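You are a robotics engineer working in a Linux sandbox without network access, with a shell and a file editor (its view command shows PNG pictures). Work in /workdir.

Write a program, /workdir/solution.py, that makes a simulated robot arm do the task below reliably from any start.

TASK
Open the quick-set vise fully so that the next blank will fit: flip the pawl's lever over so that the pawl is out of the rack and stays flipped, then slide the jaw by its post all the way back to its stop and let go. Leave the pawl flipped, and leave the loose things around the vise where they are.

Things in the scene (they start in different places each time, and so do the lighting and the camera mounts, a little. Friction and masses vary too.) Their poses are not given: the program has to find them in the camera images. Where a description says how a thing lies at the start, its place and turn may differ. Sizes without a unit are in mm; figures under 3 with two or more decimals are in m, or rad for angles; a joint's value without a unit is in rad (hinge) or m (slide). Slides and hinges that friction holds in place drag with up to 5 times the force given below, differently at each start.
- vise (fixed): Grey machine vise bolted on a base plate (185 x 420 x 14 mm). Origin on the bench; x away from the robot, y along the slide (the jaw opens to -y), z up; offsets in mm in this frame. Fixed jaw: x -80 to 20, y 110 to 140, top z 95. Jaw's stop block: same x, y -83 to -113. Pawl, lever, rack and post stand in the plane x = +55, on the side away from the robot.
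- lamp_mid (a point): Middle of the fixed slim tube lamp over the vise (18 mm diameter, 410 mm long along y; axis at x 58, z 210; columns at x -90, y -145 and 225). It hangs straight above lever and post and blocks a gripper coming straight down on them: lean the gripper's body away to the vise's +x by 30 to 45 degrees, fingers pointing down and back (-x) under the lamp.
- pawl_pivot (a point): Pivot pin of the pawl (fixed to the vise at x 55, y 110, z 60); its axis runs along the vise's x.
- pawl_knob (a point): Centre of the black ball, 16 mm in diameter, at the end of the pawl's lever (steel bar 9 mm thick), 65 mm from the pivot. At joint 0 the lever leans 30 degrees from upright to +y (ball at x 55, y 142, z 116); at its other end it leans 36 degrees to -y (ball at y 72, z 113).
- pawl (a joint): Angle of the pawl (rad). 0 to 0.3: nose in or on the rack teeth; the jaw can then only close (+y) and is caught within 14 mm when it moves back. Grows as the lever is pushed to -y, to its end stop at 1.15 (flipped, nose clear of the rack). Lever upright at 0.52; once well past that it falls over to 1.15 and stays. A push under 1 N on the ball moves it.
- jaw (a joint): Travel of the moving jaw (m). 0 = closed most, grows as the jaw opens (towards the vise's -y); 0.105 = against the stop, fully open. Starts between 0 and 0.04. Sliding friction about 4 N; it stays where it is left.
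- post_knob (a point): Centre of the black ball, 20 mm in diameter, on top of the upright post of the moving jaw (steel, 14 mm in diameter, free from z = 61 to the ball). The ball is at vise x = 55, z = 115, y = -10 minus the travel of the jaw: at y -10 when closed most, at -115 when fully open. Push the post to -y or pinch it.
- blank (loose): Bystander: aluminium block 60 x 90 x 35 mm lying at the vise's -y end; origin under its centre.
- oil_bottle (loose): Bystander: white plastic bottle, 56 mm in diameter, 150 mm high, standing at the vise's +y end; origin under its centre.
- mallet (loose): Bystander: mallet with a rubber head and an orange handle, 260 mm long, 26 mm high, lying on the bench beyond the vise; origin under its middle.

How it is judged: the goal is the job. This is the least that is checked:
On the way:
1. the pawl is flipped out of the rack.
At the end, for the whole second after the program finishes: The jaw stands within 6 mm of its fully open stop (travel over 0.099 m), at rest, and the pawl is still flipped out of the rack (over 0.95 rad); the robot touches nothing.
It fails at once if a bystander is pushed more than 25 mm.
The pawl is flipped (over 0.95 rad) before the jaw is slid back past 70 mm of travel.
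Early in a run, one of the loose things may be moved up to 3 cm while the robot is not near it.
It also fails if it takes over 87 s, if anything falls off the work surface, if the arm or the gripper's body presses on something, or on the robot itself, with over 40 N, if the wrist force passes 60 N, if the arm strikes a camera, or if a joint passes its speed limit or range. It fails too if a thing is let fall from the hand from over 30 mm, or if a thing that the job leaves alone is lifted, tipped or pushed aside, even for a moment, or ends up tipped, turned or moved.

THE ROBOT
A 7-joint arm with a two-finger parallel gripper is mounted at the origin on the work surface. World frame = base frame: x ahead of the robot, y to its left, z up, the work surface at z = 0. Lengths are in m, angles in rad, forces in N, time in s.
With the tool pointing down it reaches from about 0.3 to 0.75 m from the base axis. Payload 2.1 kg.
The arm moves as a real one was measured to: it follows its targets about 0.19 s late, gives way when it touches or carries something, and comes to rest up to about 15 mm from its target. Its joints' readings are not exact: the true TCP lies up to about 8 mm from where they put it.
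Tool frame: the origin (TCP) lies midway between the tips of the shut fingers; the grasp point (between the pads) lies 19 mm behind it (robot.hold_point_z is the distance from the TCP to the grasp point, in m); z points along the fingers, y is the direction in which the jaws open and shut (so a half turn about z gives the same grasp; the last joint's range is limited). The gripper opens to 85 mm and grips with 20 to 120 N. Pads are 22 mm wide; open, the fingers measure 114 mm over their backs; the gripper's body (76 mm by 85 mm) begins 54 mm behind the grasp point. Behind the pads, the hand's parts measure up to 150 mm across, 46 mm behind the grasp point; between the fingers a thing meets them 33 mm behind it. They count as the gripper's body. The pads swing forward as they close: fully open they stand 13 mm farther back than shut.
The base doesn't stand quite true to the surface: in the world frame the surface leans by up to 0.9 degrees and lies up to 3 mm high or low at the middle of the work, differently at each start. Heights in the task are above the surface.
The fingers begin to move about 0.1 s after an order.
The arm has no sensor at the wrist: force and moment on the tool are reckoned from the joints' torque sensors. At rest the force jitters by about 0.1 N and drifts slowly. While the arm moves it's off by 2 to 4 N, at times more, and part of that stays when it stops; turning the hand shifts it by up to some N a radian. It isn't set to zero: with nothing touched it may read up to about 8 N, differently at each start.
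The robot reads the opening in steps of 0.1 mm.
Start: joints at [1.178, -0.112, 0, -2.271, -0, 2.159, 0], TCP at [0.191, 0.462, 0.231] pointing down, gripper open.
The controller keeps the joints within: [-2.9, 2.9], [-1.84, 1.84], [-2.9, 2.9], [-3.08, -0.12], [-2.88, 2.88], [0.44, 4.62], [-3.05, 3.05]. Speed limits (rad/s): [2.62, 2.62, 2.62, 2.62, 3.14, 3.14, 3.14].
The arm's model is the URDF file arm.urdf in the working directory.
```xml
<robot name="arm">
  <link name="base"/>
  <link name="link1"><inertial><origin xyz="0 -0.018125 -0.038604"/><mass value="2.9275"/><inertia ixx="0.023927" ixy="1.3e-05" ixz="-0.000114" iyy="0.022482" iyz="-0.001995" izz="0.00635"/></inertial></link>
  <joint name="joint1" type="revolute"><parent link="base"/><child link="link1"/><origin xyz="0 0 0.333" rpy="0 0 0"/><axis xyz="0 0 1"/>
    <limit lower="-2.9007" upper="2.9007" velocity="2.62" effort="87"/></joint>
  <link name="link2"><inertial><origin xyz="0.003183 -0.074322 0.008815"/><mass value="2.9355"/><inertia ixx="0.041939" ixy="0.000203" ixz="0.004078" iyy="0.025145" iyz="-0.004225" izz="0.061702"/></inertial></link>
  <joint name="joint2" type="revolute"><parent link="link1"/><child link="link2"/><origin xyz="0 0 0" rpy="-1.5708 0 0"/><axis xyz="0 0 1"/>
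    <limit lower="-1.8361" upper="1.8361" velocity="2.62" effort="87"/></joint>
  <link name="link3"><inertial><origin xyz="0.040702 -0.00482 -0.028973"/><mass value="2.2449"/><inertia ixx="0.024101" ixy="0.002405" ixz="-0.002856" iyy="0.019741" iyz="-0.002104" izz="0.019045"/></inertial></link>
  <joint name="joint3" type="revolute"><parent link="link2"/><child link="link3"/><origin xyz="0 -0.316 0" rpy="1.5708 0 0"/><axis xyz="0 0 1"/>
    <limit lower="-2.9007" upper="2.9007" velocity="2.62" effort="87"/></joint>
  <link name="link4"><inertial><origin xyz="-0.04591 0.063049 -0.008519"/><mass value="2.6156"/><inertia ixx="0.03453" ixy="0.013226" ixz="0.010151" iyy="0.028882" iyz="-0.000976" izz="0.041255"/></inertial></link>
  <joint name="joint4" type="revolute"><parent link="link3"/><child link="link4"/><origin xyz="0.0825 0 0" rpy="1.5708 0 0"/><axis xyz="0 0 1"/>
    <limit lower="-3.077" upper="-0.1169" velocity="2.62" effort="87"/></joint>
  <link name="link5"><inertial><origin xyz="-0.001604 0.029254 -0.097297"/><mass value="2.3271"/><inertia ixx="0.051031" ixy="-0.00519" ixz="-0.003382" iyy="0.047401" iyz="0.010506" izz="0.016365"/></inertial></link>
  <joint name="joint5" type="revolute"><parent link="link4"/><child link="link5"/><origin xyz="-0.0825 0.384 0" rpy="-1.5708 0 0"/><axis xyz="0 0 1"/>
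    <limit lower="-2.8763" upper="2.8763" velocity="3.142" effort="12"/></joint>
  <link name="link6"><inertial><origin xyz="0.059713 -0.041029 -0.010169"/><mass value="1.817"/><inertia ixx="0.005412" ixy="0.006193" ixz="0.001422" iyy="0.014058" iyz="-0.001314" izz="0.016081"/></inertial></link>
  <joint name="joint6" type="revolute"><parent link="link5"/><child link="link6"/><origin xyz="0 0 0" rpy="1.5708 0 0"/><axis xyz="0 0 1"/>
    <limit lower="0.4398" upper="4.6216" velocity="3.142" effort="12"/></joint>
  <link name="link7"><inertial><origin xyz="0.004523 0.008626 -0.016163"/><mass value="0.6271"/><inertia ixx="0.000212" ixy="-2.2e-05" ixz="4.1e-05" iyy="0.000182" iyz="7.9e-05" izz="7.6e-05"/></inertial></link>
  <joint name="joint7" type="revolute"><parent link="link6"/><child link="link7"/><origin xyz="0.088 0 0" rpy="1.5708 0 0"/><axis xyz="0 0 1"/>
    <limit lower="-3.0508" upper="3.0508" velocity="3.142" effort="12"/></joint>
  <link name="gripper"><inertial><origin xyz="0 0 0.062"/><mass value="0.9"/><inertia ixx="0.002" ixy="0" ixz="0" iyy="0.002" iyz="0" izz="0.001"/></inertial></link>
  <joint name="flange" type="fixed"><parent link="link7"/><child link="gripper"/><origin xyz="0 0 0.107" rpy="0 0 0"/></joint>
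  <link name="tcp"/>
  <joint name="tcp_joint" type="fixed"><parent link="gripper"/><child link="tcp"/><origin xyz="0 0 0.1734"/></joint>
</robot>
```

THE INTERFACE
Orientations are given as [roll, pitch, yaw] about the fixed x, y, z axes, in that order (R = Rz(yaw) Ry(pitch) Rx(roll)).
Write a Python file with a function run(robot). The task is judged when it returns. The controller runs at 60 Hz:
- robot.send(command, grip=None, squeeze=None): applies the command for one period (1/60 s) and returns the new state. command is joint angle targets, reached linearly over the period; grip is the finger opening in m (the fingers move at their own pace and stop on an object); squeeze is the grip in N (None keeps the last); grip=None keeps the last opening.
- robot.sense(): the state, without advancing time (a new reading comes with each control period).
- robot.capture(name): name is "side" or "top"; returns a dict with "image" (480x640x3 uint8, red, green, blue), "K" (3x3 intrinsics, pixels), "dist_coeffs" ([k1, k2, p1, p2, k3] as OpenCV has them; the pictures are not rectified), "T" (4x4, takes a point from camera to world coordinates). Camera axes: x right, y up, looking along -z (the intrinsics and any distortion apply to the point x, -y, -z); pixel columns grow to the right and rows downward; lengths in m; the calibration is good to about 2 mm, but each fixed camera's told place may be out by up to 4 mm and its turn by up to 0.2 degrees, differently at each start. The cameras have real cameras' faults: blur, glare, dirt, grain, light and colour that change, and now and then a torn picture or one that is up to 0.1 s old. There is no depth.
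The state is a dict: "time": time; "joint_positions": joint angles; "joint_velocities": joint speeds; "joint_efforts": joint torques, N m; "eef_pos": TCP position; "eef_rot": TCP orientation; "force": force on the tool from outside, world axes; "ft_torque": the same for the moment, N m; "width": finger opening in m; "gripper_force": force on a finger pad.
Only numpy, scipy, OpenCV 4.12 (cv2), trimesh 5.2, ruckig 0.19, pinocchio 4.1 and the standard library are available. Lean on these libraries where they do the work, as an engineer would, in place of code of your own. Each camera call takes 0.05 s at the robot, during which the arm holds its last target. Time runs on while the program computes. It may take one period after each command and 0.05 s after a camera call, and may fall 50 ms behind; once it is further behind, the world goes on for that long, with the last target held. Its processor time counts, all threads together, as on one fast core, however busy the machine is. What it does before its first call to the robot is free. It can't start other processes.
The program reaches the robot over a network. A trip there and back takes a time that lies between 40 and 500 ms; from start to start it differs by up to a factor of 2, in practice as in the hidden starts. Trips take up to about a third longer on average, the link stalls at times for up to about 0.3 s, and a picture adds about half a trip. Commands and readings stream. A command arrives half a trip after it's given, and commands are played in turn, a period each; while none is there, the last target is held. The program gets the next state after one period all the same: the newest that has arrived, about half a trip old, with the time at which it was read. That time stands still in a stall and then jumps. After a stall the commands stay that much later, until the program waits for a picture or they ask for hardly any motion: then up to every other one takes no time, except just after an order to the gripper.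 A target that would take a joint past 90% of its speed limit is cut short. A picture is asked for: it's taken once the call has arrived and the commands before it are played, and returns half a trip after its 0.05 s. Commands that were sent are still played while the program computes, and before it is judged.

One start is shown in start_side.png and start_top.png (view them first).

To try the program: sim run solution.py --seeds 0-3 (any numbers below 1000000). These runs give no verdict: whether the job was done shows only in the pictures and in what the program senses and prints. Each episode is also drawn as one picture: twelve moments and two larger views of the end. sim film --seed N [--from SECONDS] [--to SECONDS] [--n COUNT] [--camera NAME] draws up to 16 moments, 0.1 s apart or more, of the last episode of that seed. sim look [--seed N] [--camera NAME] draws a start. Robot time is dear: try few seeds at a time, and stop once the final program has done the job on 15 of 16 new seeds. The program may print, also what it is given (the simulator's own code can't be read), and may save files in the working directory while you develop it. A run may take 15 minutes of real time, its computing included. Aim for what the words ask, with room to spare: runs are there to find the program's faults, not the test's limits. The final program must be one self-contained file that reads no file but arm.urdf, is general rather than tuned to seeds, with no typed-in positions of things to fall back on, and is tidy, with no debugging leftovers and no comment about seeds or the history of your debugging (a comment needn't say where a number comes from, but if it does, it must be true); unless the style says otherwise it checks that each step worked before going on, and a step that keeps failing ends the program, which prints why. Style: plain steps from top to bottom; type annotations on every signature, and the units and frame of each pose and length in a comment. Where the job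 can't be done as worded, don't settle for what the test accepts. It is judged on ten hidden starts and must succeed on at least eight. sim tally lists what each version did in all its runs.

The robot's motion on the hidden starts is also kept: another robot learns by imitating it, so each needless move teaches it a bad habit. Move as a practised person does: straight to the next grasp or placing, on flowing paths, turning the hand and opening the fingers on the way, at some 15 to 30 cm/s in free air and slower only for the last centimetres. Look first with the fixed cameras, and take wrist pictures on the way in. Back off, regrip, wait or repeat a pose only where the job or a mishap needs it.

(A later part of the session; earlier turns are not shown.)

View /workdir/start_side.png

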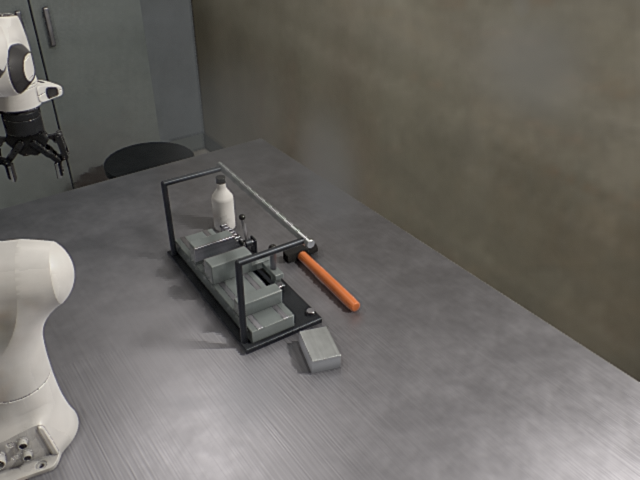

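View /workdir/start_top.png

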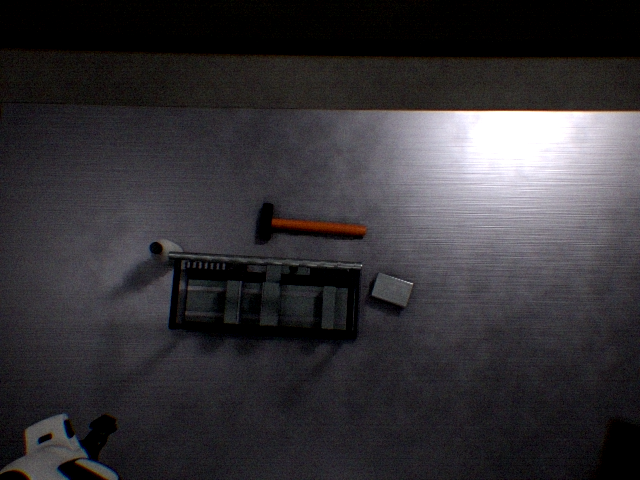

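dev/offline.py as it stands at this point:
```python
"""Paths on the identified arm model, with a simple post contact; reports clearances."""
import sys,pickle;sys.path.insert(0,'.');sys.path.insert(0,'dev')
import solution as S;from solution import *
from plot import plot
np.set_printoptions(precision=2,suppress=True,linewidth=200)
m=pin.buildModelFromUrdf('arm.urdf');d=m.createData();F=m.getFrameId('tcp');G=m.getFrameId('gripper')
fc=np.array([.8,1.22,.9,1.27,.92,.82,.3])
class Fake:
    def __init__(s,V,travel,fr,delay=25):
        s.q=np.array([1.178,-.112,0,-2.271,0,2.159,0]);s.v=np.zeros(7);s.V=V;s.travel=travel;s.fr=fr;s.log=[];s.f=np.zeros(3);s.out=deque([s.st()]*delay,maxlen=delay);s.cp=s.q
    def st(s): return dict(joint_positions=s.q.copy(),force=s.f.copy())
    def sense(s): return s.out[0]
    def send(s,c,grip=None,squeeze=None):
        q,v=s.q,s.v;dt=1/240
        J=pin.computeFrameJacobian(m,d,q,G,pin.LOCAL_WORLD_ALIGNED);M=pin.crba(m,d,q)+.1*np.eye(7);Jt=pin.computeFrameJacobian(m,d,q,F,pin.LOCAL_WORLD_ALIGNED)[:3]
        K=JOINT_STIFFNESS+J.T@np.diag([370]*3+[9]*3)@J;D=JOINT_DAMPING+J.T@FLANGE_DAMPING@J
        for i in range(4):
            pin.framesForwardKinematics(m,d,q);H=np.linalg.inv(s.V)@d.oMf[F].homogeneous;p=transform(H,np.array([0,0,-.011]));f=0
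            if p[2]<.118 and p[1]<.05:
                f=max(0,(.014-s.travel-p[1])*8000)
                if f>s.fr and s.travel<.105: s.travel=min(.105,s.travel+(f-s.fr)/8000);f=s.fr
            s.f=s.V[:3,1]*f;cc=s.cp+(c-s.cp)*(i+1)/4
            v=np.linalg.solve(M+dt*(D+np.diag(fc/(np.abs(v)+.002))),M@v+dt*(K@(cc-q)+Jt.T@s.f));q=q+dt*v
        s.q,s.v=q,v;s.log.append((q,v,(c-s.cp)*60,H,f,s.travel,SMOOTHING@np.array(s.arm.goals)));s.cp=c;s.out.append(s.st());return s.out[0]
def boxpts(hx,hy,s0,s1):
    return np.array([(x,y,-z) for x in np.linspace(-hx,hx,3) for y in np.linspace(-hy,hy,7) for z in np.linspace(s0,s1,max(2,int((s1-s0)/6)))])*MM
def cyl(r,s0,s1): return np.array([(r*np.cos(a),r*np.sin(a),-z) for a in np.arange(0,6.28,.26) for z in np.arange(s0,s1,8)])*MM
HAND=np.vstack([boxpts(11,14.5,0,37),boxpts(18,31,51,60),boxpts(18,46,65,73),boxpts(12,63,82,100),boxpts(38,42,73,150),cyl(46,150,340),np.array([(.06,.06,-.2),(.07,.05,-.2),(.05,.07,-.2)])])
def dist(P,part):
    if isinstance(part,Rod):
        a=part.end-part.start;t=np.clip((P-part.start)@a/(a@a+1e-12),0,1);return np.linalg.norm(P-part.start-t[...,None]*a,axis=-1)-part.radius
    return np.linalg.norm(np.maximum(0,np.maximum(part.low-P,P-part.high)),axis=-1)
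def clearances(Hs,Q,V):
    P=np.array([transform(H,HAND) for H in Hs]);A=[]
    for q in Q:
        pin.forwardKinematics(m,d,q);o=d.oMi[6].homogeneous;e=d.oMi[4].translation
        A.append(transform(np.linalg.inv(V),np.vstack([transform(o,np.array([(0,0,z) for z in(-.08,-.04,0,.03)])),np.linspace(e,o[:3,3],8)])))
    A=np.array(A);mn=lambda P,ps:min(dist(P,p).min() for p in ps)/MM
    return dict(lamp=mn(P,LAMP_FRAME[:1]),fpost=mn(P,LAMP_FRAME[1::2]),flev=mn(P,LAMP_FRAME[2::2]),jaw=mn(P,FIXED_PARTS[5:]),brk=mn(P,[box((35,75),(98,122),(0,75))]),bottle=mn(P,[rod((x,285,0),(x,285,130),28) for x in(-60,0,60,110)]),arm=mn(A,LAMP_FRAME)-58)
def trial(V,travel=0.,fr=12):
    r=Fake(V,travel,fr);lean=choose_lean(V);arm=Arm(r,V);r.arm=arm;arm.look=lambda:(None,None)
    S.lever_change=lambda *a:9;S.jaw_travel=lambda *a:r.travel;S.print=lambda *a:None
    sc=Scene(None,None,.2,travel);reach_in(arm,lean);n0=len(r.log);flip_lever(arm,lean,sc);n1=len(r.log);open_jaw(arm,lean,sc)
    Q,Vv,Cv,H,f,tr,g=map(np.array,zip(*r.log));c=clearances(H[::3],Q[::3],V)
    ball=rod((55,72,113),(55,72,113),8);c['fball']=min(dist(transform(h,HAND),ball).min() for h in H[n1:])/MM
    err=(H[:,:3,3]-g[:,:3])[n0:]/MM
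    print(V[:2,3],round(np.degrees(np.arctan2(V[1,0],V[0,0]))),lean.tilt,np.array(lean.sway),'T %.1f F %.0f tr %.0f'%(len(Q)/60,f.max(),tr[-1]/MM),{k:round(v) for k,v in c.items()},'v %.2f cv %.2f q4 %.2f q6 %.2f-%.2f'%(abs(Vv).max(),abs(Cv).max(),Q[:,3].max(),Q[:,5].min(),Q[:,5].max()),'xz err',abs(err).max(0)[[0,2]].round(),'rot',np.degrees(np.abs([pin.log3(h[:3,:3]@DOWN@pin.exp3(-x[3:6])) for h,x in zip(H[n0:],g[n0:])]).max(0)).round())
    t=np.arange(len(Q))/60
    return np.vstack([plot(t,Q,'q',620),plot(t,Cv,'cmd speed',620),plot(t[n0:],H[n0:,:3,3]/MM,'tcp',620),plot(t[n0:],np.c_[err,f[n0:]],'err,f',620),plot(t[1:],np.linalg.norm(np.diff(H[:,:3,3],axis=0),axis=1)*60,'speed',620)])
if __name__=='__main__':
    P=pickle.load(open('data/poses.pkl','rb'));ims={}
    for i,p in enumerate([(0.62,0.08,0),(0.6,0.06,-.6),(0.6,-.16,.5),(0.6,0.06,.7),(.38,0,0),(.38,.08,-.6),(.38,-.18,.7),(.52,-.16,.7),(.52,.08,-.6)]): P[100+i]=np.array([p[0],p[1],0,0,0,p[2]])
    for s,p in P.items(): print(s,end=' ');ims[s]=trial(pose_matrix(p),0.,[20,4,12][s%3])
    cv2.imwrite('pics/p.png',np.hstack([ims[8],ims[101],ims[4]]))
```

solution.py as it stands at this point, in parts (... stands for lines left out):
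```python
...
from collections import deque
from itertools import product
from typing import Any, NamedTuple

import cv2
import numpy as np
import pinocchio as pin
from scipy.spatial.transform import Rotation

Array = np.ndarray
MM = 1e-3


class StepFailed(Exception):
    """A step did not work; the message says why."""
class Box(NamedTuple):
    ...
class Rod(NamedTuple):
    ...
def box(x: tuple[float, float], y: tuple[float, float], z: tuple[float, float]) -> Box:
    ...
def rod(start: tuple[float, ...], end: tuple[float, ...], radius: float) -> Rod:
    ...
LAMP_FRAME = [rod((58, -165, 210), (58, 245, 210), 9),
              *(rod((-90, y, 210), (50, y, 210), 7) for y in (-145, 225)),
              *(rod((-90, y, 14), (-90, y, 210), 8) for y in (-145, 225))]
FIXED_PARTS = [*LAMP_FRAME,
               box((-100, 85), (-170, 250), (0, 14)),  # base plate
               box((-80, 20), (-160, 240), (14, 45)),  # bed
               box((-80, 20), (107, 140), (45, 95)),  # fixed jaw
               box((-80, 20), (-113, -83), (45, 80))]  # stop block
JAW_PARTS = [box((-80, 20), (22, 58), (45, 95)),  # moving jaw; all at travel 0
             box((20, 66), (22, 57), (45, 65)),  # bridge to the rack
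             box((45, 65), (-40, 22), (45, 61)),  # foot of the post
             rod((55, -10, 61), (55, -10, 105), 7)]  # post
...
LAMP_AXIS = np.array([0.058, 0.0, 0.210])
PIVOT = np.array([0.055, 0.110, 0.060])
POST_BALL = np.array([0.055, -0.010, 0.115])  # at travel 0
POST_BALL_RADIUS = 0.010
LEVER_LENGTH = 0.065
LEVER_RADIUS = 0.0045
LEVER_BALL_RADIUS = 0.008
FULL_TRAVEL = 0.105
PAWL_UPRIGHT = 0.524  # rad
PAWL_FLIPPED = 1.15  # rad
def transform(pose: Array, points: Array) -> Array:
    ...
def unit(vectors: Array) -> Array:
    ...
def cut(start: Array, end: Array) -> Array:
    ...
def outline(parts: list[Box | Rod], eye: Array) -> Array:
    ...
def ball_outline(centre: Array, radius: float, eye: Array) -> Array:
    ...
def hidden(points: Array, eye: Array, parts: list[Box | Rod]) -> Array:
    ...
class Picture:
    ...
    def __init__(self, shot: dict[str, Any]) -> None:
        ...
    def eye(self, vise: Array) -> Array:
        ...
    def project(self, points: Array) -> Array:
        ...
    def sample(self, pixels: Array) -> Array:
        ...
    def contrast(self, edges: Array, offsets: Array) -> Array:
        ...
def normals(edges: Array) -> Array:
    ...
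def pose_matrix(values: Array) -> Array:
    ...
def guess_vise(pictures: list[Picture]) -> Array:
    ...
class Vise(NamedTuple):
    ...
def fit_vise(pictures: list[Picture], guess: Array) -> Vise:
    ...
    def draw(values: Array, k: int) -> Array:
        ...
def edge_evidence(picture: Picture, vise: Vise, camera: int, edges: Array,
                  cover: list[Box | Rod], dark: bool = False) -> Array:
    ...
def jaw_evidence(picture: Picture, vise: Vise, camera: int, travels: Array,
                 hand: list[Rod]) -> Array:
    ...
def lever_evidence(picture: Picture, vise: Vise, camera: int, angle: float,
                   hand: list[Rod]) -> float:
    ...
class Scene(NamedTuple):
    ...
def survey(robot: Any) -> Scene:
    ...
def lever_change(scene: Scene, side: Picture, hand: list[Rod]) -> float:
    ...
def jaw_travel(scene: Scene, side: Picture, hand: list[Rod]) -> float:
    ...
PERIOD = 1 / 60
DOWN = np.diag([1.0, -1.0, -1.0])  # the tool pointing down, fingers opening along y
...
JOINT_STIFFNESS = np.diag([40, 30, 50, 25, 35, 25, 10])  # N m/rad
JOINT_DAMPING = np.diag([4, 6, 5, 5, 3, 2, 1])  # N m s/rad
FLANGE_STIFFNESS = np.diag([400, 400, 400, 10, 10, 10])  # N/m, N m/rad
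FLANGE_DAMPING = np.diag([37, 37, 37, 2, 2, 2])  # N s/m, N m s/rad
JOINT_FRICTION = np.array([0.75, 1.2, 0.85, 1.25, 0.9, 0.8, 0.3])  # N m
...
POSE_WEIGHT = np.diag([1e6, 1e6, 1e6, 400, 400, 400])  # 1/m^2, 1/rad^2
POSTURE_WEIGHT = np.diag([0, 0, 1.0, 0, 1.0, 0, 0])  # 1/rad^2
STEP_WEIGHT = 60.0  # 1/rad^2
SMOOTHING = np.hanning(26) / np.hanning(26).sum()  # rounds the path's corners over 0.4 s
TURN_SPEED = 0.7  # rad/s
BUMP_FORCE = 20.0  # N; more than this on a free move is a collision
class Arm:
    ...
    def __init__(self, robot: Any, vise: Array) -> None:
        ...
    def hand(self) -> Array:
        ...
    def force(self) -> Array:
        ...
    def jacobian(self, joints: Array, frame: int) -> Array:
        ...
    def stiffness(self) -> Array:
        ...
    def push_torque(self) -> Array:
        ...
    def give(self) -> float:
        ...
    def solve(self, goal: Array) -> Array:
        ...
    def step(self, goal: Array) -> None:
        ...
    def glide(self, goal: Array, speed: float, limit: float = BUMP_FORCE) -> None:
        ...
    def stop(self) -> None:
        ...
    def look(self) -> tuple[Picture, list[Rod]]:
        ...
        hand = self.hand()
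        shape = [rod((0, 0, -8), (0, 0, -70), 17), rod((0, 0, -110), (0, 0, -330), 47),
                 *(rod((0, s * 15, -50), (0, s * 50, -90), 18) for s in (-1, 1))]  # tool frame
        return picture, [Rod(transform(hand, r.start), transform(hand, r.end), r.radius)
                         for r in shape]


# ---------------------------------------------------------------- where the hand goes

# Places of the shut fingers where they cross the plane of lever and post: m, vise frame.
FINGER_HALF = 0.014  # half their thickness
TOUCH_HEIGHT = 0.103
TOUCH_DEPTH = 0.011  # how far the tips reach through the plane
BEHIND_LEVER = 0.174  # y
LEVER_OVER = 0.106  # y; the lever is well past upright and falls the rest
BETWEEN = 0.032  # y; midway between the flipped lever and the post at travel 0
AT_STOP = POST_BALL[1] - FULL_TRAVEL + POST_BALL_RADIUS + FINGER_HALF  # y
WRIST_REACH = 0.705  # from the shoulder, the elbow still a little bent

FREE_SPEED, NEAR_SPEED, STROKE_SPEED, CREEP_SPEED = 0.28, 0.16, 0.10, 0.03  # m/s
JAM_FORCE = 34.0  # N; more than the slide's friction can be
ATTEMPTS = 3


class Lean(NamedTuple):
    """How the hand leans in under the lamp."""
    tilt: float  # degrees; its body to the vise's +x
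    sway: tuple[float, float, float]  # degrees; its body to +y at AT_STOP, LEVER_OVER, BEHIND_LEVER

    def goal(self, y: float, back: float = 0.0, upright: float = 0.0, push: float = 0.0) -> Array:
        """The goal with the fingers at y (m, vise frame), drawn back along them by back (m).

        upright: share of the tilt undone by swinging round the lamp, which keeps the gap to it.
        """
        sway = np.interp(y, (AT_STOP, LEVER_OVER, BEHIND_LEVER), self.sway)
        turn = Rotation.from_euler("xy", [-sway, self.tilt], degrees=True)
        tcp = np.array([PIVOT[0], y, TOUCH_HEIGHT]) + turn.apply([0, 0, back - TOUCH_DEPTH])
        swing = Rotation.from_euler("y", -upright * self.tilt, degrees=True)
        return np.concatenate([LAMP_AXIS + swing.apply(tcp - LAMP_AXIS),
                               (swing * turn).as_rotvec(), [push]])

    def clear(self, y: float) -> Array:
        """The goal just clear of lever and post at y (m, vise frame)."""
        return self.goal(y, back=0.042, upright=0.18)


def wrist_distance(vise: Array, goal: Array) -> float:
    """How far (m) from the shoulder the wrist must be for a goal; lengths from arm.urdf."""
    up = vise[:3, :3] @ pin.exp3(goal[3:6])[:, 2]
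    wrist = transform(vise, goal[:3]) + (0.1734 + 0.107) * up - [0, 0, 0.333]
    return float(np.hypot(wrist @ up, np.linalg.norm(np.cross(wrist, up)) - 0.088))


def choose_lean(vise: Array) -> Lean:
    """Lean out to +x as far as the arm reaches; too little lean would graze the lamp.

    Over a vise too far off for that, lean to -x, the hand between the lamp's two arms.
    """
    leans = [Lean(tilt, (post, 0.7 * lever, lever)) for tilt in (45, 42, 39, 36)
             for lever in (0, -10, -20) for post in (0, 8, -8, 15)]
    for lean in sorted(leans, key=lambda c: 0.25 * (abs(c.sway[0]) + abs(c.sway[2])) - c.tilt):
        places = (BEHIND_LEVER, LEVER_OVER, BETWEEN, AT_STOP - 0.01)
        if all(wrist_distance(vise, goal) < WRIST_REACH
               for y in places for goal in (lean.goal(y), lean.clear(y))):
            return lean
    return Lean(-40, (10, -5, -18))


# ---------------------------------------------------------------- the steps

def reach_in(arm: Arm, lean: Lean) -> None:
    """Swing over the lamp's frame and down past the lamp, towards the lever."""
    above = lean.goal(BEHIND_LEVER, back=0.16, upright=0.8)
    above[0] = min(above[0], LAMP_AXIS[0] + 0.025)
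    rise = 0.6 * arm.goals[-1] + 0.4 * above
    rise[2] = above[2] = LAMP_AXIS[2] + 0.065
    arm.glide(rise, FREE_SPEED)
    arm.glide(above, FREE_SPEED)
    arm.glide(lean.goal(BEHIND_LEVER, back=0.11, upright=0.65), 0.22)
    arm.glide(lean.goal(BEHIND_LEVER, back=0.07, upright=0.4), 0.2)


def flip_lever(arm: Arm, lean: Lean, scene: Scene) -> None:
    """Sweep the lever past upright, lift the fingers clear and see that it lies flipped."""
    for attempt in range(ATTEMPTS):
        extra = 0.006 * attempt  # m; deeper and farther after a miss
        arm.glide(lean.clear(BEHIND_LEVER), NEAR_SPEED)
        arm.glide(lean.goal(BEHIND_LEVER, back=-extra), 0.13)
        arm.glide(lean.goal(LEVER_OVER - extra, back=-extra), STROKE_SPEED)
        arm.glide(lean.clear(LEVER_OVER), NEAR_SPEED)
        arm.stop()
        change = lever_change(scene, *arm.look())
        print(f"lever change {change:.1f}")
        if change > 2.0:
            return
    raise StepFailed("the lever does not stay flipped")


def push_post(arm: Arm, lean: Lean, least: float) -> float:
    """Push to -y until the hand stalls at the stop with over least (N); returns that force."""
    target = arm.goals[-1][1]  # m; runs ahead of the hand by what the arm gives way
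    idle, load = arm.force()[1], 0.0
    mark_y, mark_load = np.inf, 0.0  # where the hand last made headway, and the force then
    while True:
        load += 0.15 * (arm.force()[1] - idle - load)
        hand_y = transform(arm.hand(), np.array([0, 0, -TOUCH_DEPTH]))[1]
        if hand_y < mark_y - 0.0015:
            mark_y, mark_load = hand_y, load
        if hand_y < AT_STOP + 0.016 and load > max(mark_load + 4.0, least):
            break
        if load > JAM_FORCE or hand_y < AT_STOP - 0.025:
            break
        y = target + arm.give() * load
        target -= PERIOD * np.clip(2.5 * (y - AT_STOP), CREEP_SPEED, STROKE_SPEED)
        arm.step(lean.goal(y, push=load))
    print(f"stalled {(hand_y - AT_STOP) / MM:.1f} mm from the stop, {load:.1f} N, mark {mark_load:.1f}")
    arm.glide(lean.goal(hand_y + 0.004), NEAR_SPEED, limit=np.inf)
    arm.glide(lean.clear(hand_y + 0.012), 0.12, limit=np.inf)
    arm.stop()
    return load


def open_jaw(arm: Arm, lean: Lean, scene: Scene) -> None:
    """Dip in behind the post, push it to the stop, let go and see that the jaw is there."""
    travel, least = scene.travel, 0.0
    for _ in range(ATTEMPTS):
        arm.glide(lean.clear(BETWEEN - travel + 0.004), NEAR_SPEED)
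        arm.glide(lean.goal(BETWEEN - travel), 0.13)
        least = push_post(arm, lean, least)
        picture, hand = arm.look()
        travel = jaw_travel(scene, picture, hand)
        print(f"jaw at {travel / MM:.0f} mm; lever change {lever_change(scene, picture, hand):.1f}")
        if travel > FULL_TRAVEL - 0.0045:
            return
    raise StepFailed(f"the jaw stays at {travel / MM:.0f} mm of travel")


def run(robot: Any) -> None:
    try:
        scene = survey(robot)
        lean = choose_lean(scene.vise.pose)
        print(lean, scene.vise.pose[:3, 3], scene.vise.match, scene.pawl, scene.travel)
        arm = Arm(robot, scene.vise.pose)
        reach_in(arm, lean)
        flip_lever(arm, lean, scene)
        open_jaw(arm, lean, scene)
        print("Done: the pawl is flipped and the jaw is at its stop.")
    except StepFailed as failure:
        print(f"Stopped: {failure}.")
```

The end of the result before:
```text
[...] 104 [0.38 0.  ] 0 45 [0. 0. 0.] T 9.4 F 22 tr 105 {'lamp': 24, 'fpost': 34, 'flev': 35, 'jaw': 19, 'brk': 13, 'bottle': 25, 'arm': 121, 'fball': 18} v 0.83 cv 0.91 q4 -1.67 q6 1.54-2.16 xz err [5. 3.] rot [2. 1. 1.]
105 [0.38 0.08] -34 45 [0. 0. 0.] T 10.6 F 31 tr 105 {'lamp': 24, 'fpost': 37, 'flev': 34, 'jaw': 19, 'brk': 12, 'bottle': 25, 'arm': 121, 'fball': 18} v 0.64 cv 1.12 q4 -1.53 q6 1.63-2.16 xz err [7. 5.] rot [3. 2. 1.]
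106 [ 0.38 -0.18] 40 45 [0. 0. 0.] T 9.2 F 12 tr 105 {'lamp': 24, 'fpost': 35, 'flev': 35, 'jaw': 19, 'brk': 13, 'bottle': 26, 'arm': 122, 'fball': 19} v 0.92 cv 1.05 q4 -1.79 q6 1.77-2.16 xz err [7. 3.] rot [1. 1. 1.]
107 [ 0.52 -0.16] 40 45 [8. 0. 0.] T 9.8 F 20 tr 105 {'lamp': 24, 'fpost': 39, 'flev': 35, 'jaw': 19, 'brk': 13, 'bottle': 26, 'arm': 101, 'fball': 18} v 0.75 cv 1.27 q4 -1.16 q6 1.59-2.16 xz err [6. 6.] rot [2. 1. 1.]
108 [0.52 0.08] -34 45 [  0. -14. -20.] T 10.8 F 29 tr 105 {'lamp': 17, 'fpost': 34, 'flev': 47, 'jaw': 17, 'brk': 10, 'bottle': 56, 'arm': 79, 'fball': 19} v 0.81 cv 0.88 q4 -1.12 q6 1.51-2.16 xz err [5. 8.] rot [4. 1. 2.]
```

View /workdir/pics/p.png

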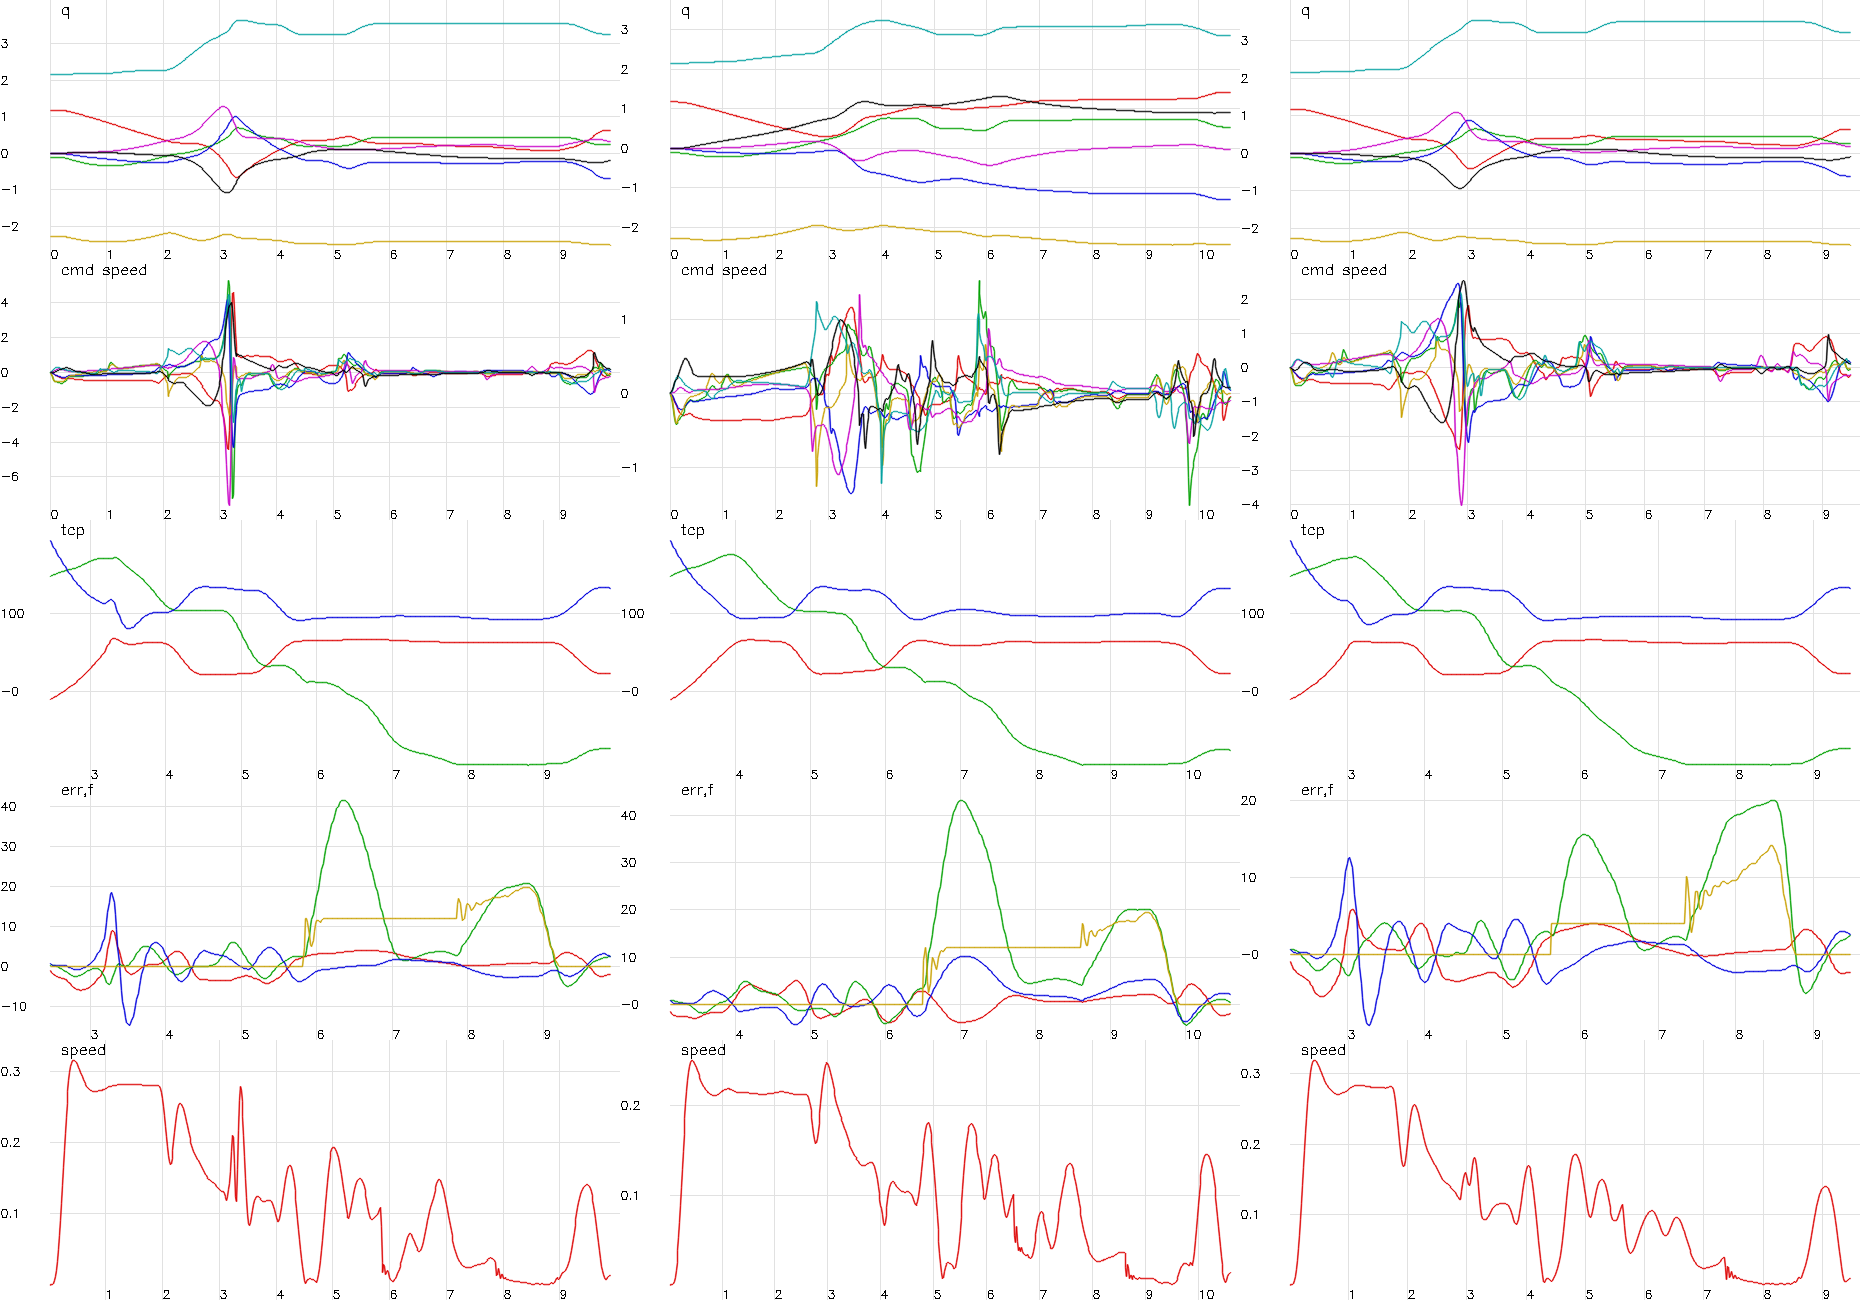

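```bash
cd /workdir; python - <<'E'
s=open('solution.py').read()
s=s[:s.index("# ---------------------------------------------------------------- where the hand goes")]
s+='''# ---------------------------------------------------------------- where the hand goes

# Places along the slide for the middle of the shut fingers: y, m, vise frame.
FINGER_HALF = 0.014  # half their thickness
BEHIND_LEVER = 0.172
LEVER_OVER = 0.106  # the lever is well past upright and falls the rest
BETWEEN = 0.032  # midway between the flipped lever and the post at travel 0
AT_STOP = POST_BALL[1] - FULL_TRAVEL + POST_BALL_RADIUS + FINGER_HALF
# Where the TCP touches: x, z (m, vise frame) at 30 and at 45 degrees of tilt.
# With less tilt it goes lower, which takes the hand's body farther from the lamp.
LEVER_TOUCH = np.array([[0.052, 0.093], [0.047, 0.097]])
POST_TOUCH = np.array([[0.051, 0.084], [0.047, 0.095]])
WRIST_REACH = 0.711  # m from the shoulder, the elbow still a little bent

FREE_SPEED, NEAR_SPEED, STROKE_SPEED, CREEP_SPEED = 0.28, 0.16, 0.10, 0.03  # m/s
JAM_FORCE = 34.0  # N; more than the slide's friction can be
ATTEMPTS = 3


class Lean(NamedTuple):
    """How the hand leans in under the lamp for one stroke."""
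    tilt: float  # rad; its body to the vise's +x
    sway: float  # rad; its body to the vise's +y, which spares reach
    x: float  # of the TCP; m, vise frame
    z: float

    def goal(self, x: float, y: float, z: float, tilt: float, push: float) -> Array:
        """The arm's goal for a TCP at x, z and fingers that meet a ball at y (m, vise frame)."""
        overhang = 0.02 * max(0.0, -np.tan(self.sway))
        turn = pin.log3(pin.rpy.rpyToMatrix(-self.sway, tilt, 0.0))
        return np.array([x, y + overhang, z, *turn, push])

    def touch(self, y: float, push: float = 0.0, deeper: float = 0.0) -> Array:
        """Fingers across the plane of lever and post at y, pushing (N); m, vise frame."""
        return self.goal(self.x - deeper, y, self.z, self.tilt, push)

    def clear(self, y: float, z: float = 0.13, share: float = 0.78) -> Array:
        """Fingers drawn out to height z (m, vise frame) with a share of the tilt left.

        The hand's axis passes the lamp no closer than it does at the touch.
        """
        gap = (LAMP_AXIS[2] - self.z) * np.sin(self.tilt) - (LAMP_AXIS[0] - self.x) * np.cos(self.tilt)
        tilt = share * self.tilt
        x = LAMP_AXIS[0] + (max(gap, 0.062) - (LAMP_AXIS[2] - z) * np.sin(tilt)) / np.cos(tilt)
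        return self.goal(x, y, z, tilt, 0.0)


def wrist_distance(vise: Array, goal: Array) -> float:
    """How far (m) from the shoulder the wrist must be for a goal; lengths from arm.urdf."""
    up = vise[:3, :3] @ pin.exp3(goal[3:6])[:, 2]
    wrist = transform(vise, goal[:3]) + (0.1734 + 0.107) * up - [0, 0, 0.333]
    along = wrist @ up
    return float(np.hypot(along, np.sqrt(wrist @ wrist - along ** 2) - 0.088))


def choose_lean(vise: Array, touch: Array, ends: tuple[float, float]) -> Lean:
    """The most tilt, with little sway, that the arm can reach at a stroke's ends (y, m, vise frame)."""
    options = product(range(45, 21, -1), range(-25, 26, 5))  # degrees
    for tilt, sway in sorted(options, key=lambda o: 0.08 * abs(o[1]) * max(o[0] - 28, 1) ** 0.7 - o[0]):
        x, z = (np.interp(tilt, (30, 45), column) for column in touch.T)
        lean = Lean(np.radians(tilt), np.radians(sway), x, z)
        if all(wrist_distance(vise, goal(y)) < WRIST_REACH
               for y in ends for goal in (lean.touch, lean.clear)):
            return lean
    raise StepFailed("the vise stands too far away to lean in under the lamp")


# ---------------------------------------------------------------- the steps

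def reach_in(arm: Arm, lean: Lean) -> None:
    """Swing over the lamp and down its far side, towards the lever."""
    above = lean.clear(BEHIND_LEVER, LAMP_AXIS[2] + 0.062, 0.2)
    above[0] = LAMP_AXIS[0] + 0.025
    rise = 0.6 * arm.goals[-1] + 0.4 * above
    rise[2] = above[2]
    arm.glide(rise, FREE_SPEED)
    arm.glide(above, FREE_SPEED)
    arm.glide(lean.clear(BEHIND_LEVER, LAMP_AXIS[2], 0.38), 0.23)
    arm.glide(lean.clear(BEHIND_LEVER, 0.165, 0.6), 0.2)


def flip_lever(arm: Arm, lean: Lean, scene: Scene) -> None:
    """Sweep the lever past upright, lift the fingers clear and see that it lies flipped."""
    for attempt in range(ATTEMPTS):
        extra = 0.006 * attempt  # m; deeper and farther after a miss
        arm.glide(lean.clear(BEHIND_LEVER), NEAR_SPEED)
        arm.glide(lean.touch(BEHIND_LEVER, deeper=extra), 0.13)
        arm.glide(lean.touch(LEVER_OVER - extra, deeper=extra), STROKE_SPEED)
        arm.glide(lean.clear(LEVER_OVER), NEAR_SPEED)
        arm.stop()
        change = lever_change(scene, *arm.look())
        print(f"lever change {change:.1f}")
        if change > 2.0:
            return
    raise StepFailed("the lever does not stay flipped")


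def push_post(arm: Arm, lean: Lean, least: float) -> float:
    """Push to -y until the hand stalls at the stop with over least (N); returns that force."""
    overhang = lean.touch(0.0)[1]
    target = arm.goals[-1][1] - overhang  # m; runs ahead of the hand by what the arm gives way
    idle, load = arm.force()[1], 0.0
    mark_y, mark_load = np.inf, 0.0  # where the hand last made headway, and the force then
    while True:
        load += 0.15 * (arm.force()[1] - idle - load)
        hand_y = arm.hand()[1, 3] - overhang
        if hand_y < mark_y - 0.0015:
            mark_y, mark_load = hand_y, load
        if hand_y < AT_STOP + 0.016 and load > max(mark_load + 4.0, least):
            break
        if load > JAM_FORCE or hand_y < AT_STOP - 0.025:
            break
        y = target + arm.give() * load
        target -= PERIOD * np.clip(2.5 * (y - AT_STOP), CREEP_SPEED, STROKE_SPEED)
        arm.step(lean.touch(y, push=load))
    print(f"stalled {(hand_y - AT_STOP) / MM:.1f} mm from the stop, {load:.1f} N, mark {mark_load:.1f}")
    arm.glide(lean.touch(hand_y + 0.004), NEAR_SPEED, limit=np.inf)
    arm.glide(lean.clear(hand_y + 0.012), 0.12, limit=np.inf)
    arm.stop()
    return load


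def open_jaw(arm: Arm, lean: Lean, scene: Scene) -> None:
    """Dip in behind the post, push it to the stop, let go and see that the jaw is there."""
    travel, least = scene.travel, 0.0
    for _ in range(ATTEMPTS):
        arm.glide(lean.clear(BETWEEN - travel + 0.004), NEAR_SPEED)
        arm.glide(lean.touch(BETWEEN - travel), 0.13)
        least = push_post(arm, lean, least)
        picture, hand = arm.look()
        travel = jaw_travel(scene, picture, hand)
        print(f"jaw at {travel / MM:.0f} mm; lever change {lever_change(scene, picture, hand):.1f}")
        if travel > FULL_TRAVEL - 0.0045:
            return
    raise StepFailed(f"the jaw stays at {travel / MM:.0f} mm of travel")


def run(robot: Any) -> None:
    try:
        scene = survey(robot)
        lever_lean = choose_lean(scene.vise.pose, LEVER_TOUCH, (BEHIND_LEVER, LEVER_OVER))
        post_lean = choose_lean(scene.vise.pose, POST_TOUCH, (BETWEEN - scene.travel, AT_STOP - 0.005))
        print(np.degrees([lever_lean[:2], post_lean[:2]]).ravel().round(), scene.vise.pose[:3, 3].round(3), scene.vise.match, scene.pawl, scene.travel)
        arm = Arm(robot, scene.vise.pose)
        reach_in(arm, lever_lean)
        flip_lever(arm, lever_lean, scene)
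        open_jaw(arm, post_lean, scene)
        print("Done: the pawl is flipped and the jaw is at its stop.")
    except StepFailed as failure:
        print(f"Stopped: {failure}.")
'''
s=s.replace("from scipy.spatial.transform import Rotation\n","")
open('solution.py','w').write(s)
t=open('dev/offline.py').read()
t=t.replace("lean=choose_lean(V);","lean=choose_lean(V,LEVER_TOUCH,(BEHIND_LEVER,LEVER_OVER));pl=choose_lean(V,POST_TOUCH,(BETWEEN-travel,AT_STOP-.005));").replace("open_jaw(arm,lean,sc)","open_jaw(arm,pl,sc)")
t=t.replace("lean.tilt,np.array(lean.sway)","np.degrees([lean[:2],pl[:2]]).ravel().round()").replace("p=transform(H,np.array([0,0,-.011]))","p=H[:3,3]").replace("p[2]<.118","p[2]<.11")
t=t.replace("fpost=mn(P,LAMP_FRAME[1::2]),flev=mn(P,LAMP_FRAME[2::2])","frame=mn(P,LAMP_FRAME[1:])").replace("ims[101]","ims[6]")
open('dev/offline.py','w').write(t)
E
OMP_NUM_THREADS=1 python dev/offline.py
```

```text
0 [ 0.4  -0.16] -20 [45.  0. 45.  0.] T 10.6 F 30 tr 105 {'lamp': 23, 'frame': 34, 'jaw': 20, 'brk': 14, 'bottle': 28, 'arm': 116, 'fball': 18} v 0.95 cv 0.99 q4 -1.45 q6 1.41-2.16 xz err [4. 3.] rot [3. 1. 1.]
1 [ 0.56 -0.01] 8 [37.  0. 35.  5.] T 9.4 F 13 tr 105 {'lamp': 14, 'frame': 25, 'jaw': 21, 'brk': 13, 'bottle': 30, 'arm': 95, 'fball': 17} v 1.18 cv 1.37 q4 -0.82 q6 1.25-2.16 xz err [4. 4.] rot [1. 1. 0.]
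2 [ 0.45 -0.08] 4 [45.  0. 45.  0.] T 9.6 F 21 tr 105 {'lamp': 24, 'frame': 33, 'jaw': 21, 'brk': 14, 'bottle': 27, 'arm': 112, 'fball': 18} v 0.98 cv 1.04 q4 -1.28 q6 1.36-2.16 xz err [4. 4.] rot [3. 1. 1.]
3 [ 0.45 -0.01] -12 [45.  0. 45.  0.] T 10.3 F 29 tr 105 {'lamp': 23, 'frame': 34, 'jaw': 20, 'brk': 14, 'bottle': 28, 'arm': 111, 'fball': 18} v 0.98 cv 1.10 q4 -1.22 q6 1.36-2.16 xz err [4. 3.] rot [3. 1. 1.]
4 [0.6  0.06] 4 [ 28. -25.  23.   0.] T 9.9 F 14 tr 105 {'lamp': -5, 'frame': 9, 'jaw': 19, 'brk': 8, 'bottle': 62, 'arm': 64, 'fball': 17} v 1.14 cv 1.73 q4 -0.79 q6 1.49-2.16 xz err [4. 3.] rot [1. 1. 0.]
5 [ 0.55 -0.05] 5 [41.  0. 37.  5.] T 10.0 F 22 tr 105 {'lamp': 16, 'frame': 29, 'jaw': 20, 'brk': 13, 'bottle': 29, 'arm': 95, 'fball': 17} v 1.30 cv 1.50 q4 -0.79 q6 1.17-2.16 xz err [4. 3.] rot [2. 1. 1.]
6 [ 0.53 -0.13] -27 [ 37. -15.  38.   0.] T 10.9 F 30 tr 105 {'lamp': 14, 'frame': 30, 'jaw': 18, 'brk': 11, 'bottle': 51, 'arm': 86, 'fball': 17} v 1.16 cv 1.60 q4 -0.81 q6 1.27-2.16 xz err [5. 4.] rot [3. 1. 1.]
7 [ 0.44 -0.05] -13 [45.  0. 45.  0.] T 9.4 F 13 tr 105 {'lamp': 23, 'frame': 34, 'jaw': 20, 'brk': 14, 'bottle': 28, 'arm': 113, 'fball': 18} v 0.96 cv 1.05 q4 -1.30 q6 1.38-2.16 xz err [4. 3.] rot [1. 1. 0.]
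8 [ 0.58 -0.03] -6 [ 31. -15.  31.   0.] T 10.1 F 20 tr 105 {'lamp': 6, 'frame': 22, 'jaw': 18, 'brk': 11, 'bottle': 53, 'arm': 88, 'fball': 17} v 1.13 cv 1.68 q4 -0.81 q6 1.39-2.16 xz err [5. 4.] rot [2. 1. 1.]
9 [ 0.5  -0.01] 39 [45.  0. 45.  0.] T 9.9 F 29 tr 105 {'lamp': 23, 'frame': 34, 'jaw': 20, 'brk': 14, 'bottle': 28, 'arm': 97, 'fball': 18} v 0.95 cv 1.48 q4 -0.96 q6 1.31-2.16 xz err [5. 3.] rot [4. 2. 2.]
10 [0.48 0.  ] -12 [45.  0. 45.  0.] T 9.6 F 15 tr 105 {'lamp': 23, 'frame': 34, 'jaw': 20, 'brk': 14, 'bottle': 28, 'arm': 95, 'fball': 18} v 1.21 cv 1.40 q4 -0.88 q6 1.22-2.16 xz err [4. 3.] rot [1. 1. 0.]
11 [ 0.58 -0.1 ] -19 [ 30. -20.  31.  -5.] T 10.4 F 20 tr 105 {'lamp': 6, 'frame': 20, 'jaw': 19, 'brk': 9, 'bottle': 60, 'arm': 74, 'fball': 16} v 1.12 cv 1.69 q4 -0.79 q6 1.39-2.16 xz err [6. 4.] rot [2. 1. 1.]
100 
Traceback (most recent call last):
  File "/workdir/dev/offline.py", line 53, in <module>
    for s,p in P.items(): print(s,end=' ');ims[s]=trial(pose_matrix(p),0.,[20,4,12][s%3])
                                                  ~~~~~^^^^^^^^^^^^^^^^^^^^^^^^^^^^^^^^^^
  File "/workdir/dev/offline.py", line 41, in trial
    r=Fake(V,travel,fr);lean=choose_lean(V,LEVER_TOUCH,(BEHIND_LEVER,LEVER_OVER));pl=choose_lean(V,POST_TOUCH,(BETWEEN-travel,AT_STOP-.005));arm=Arm(r,V);r.arm=arm;arm.look=lambda:(None,None)
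                             ~~~~~~~~~~~^^^^^^^^^^^^^^^^^^^^^^^^^^^^^^^^^^^^^^^^^
  File "/workdir/solution.py", line 511, in choose_lean
    raise StepFailed("the vise stands too far away to lean in under the lamp")
solution.StepFailed: the vise stands too far away to lean in under the lamp
```

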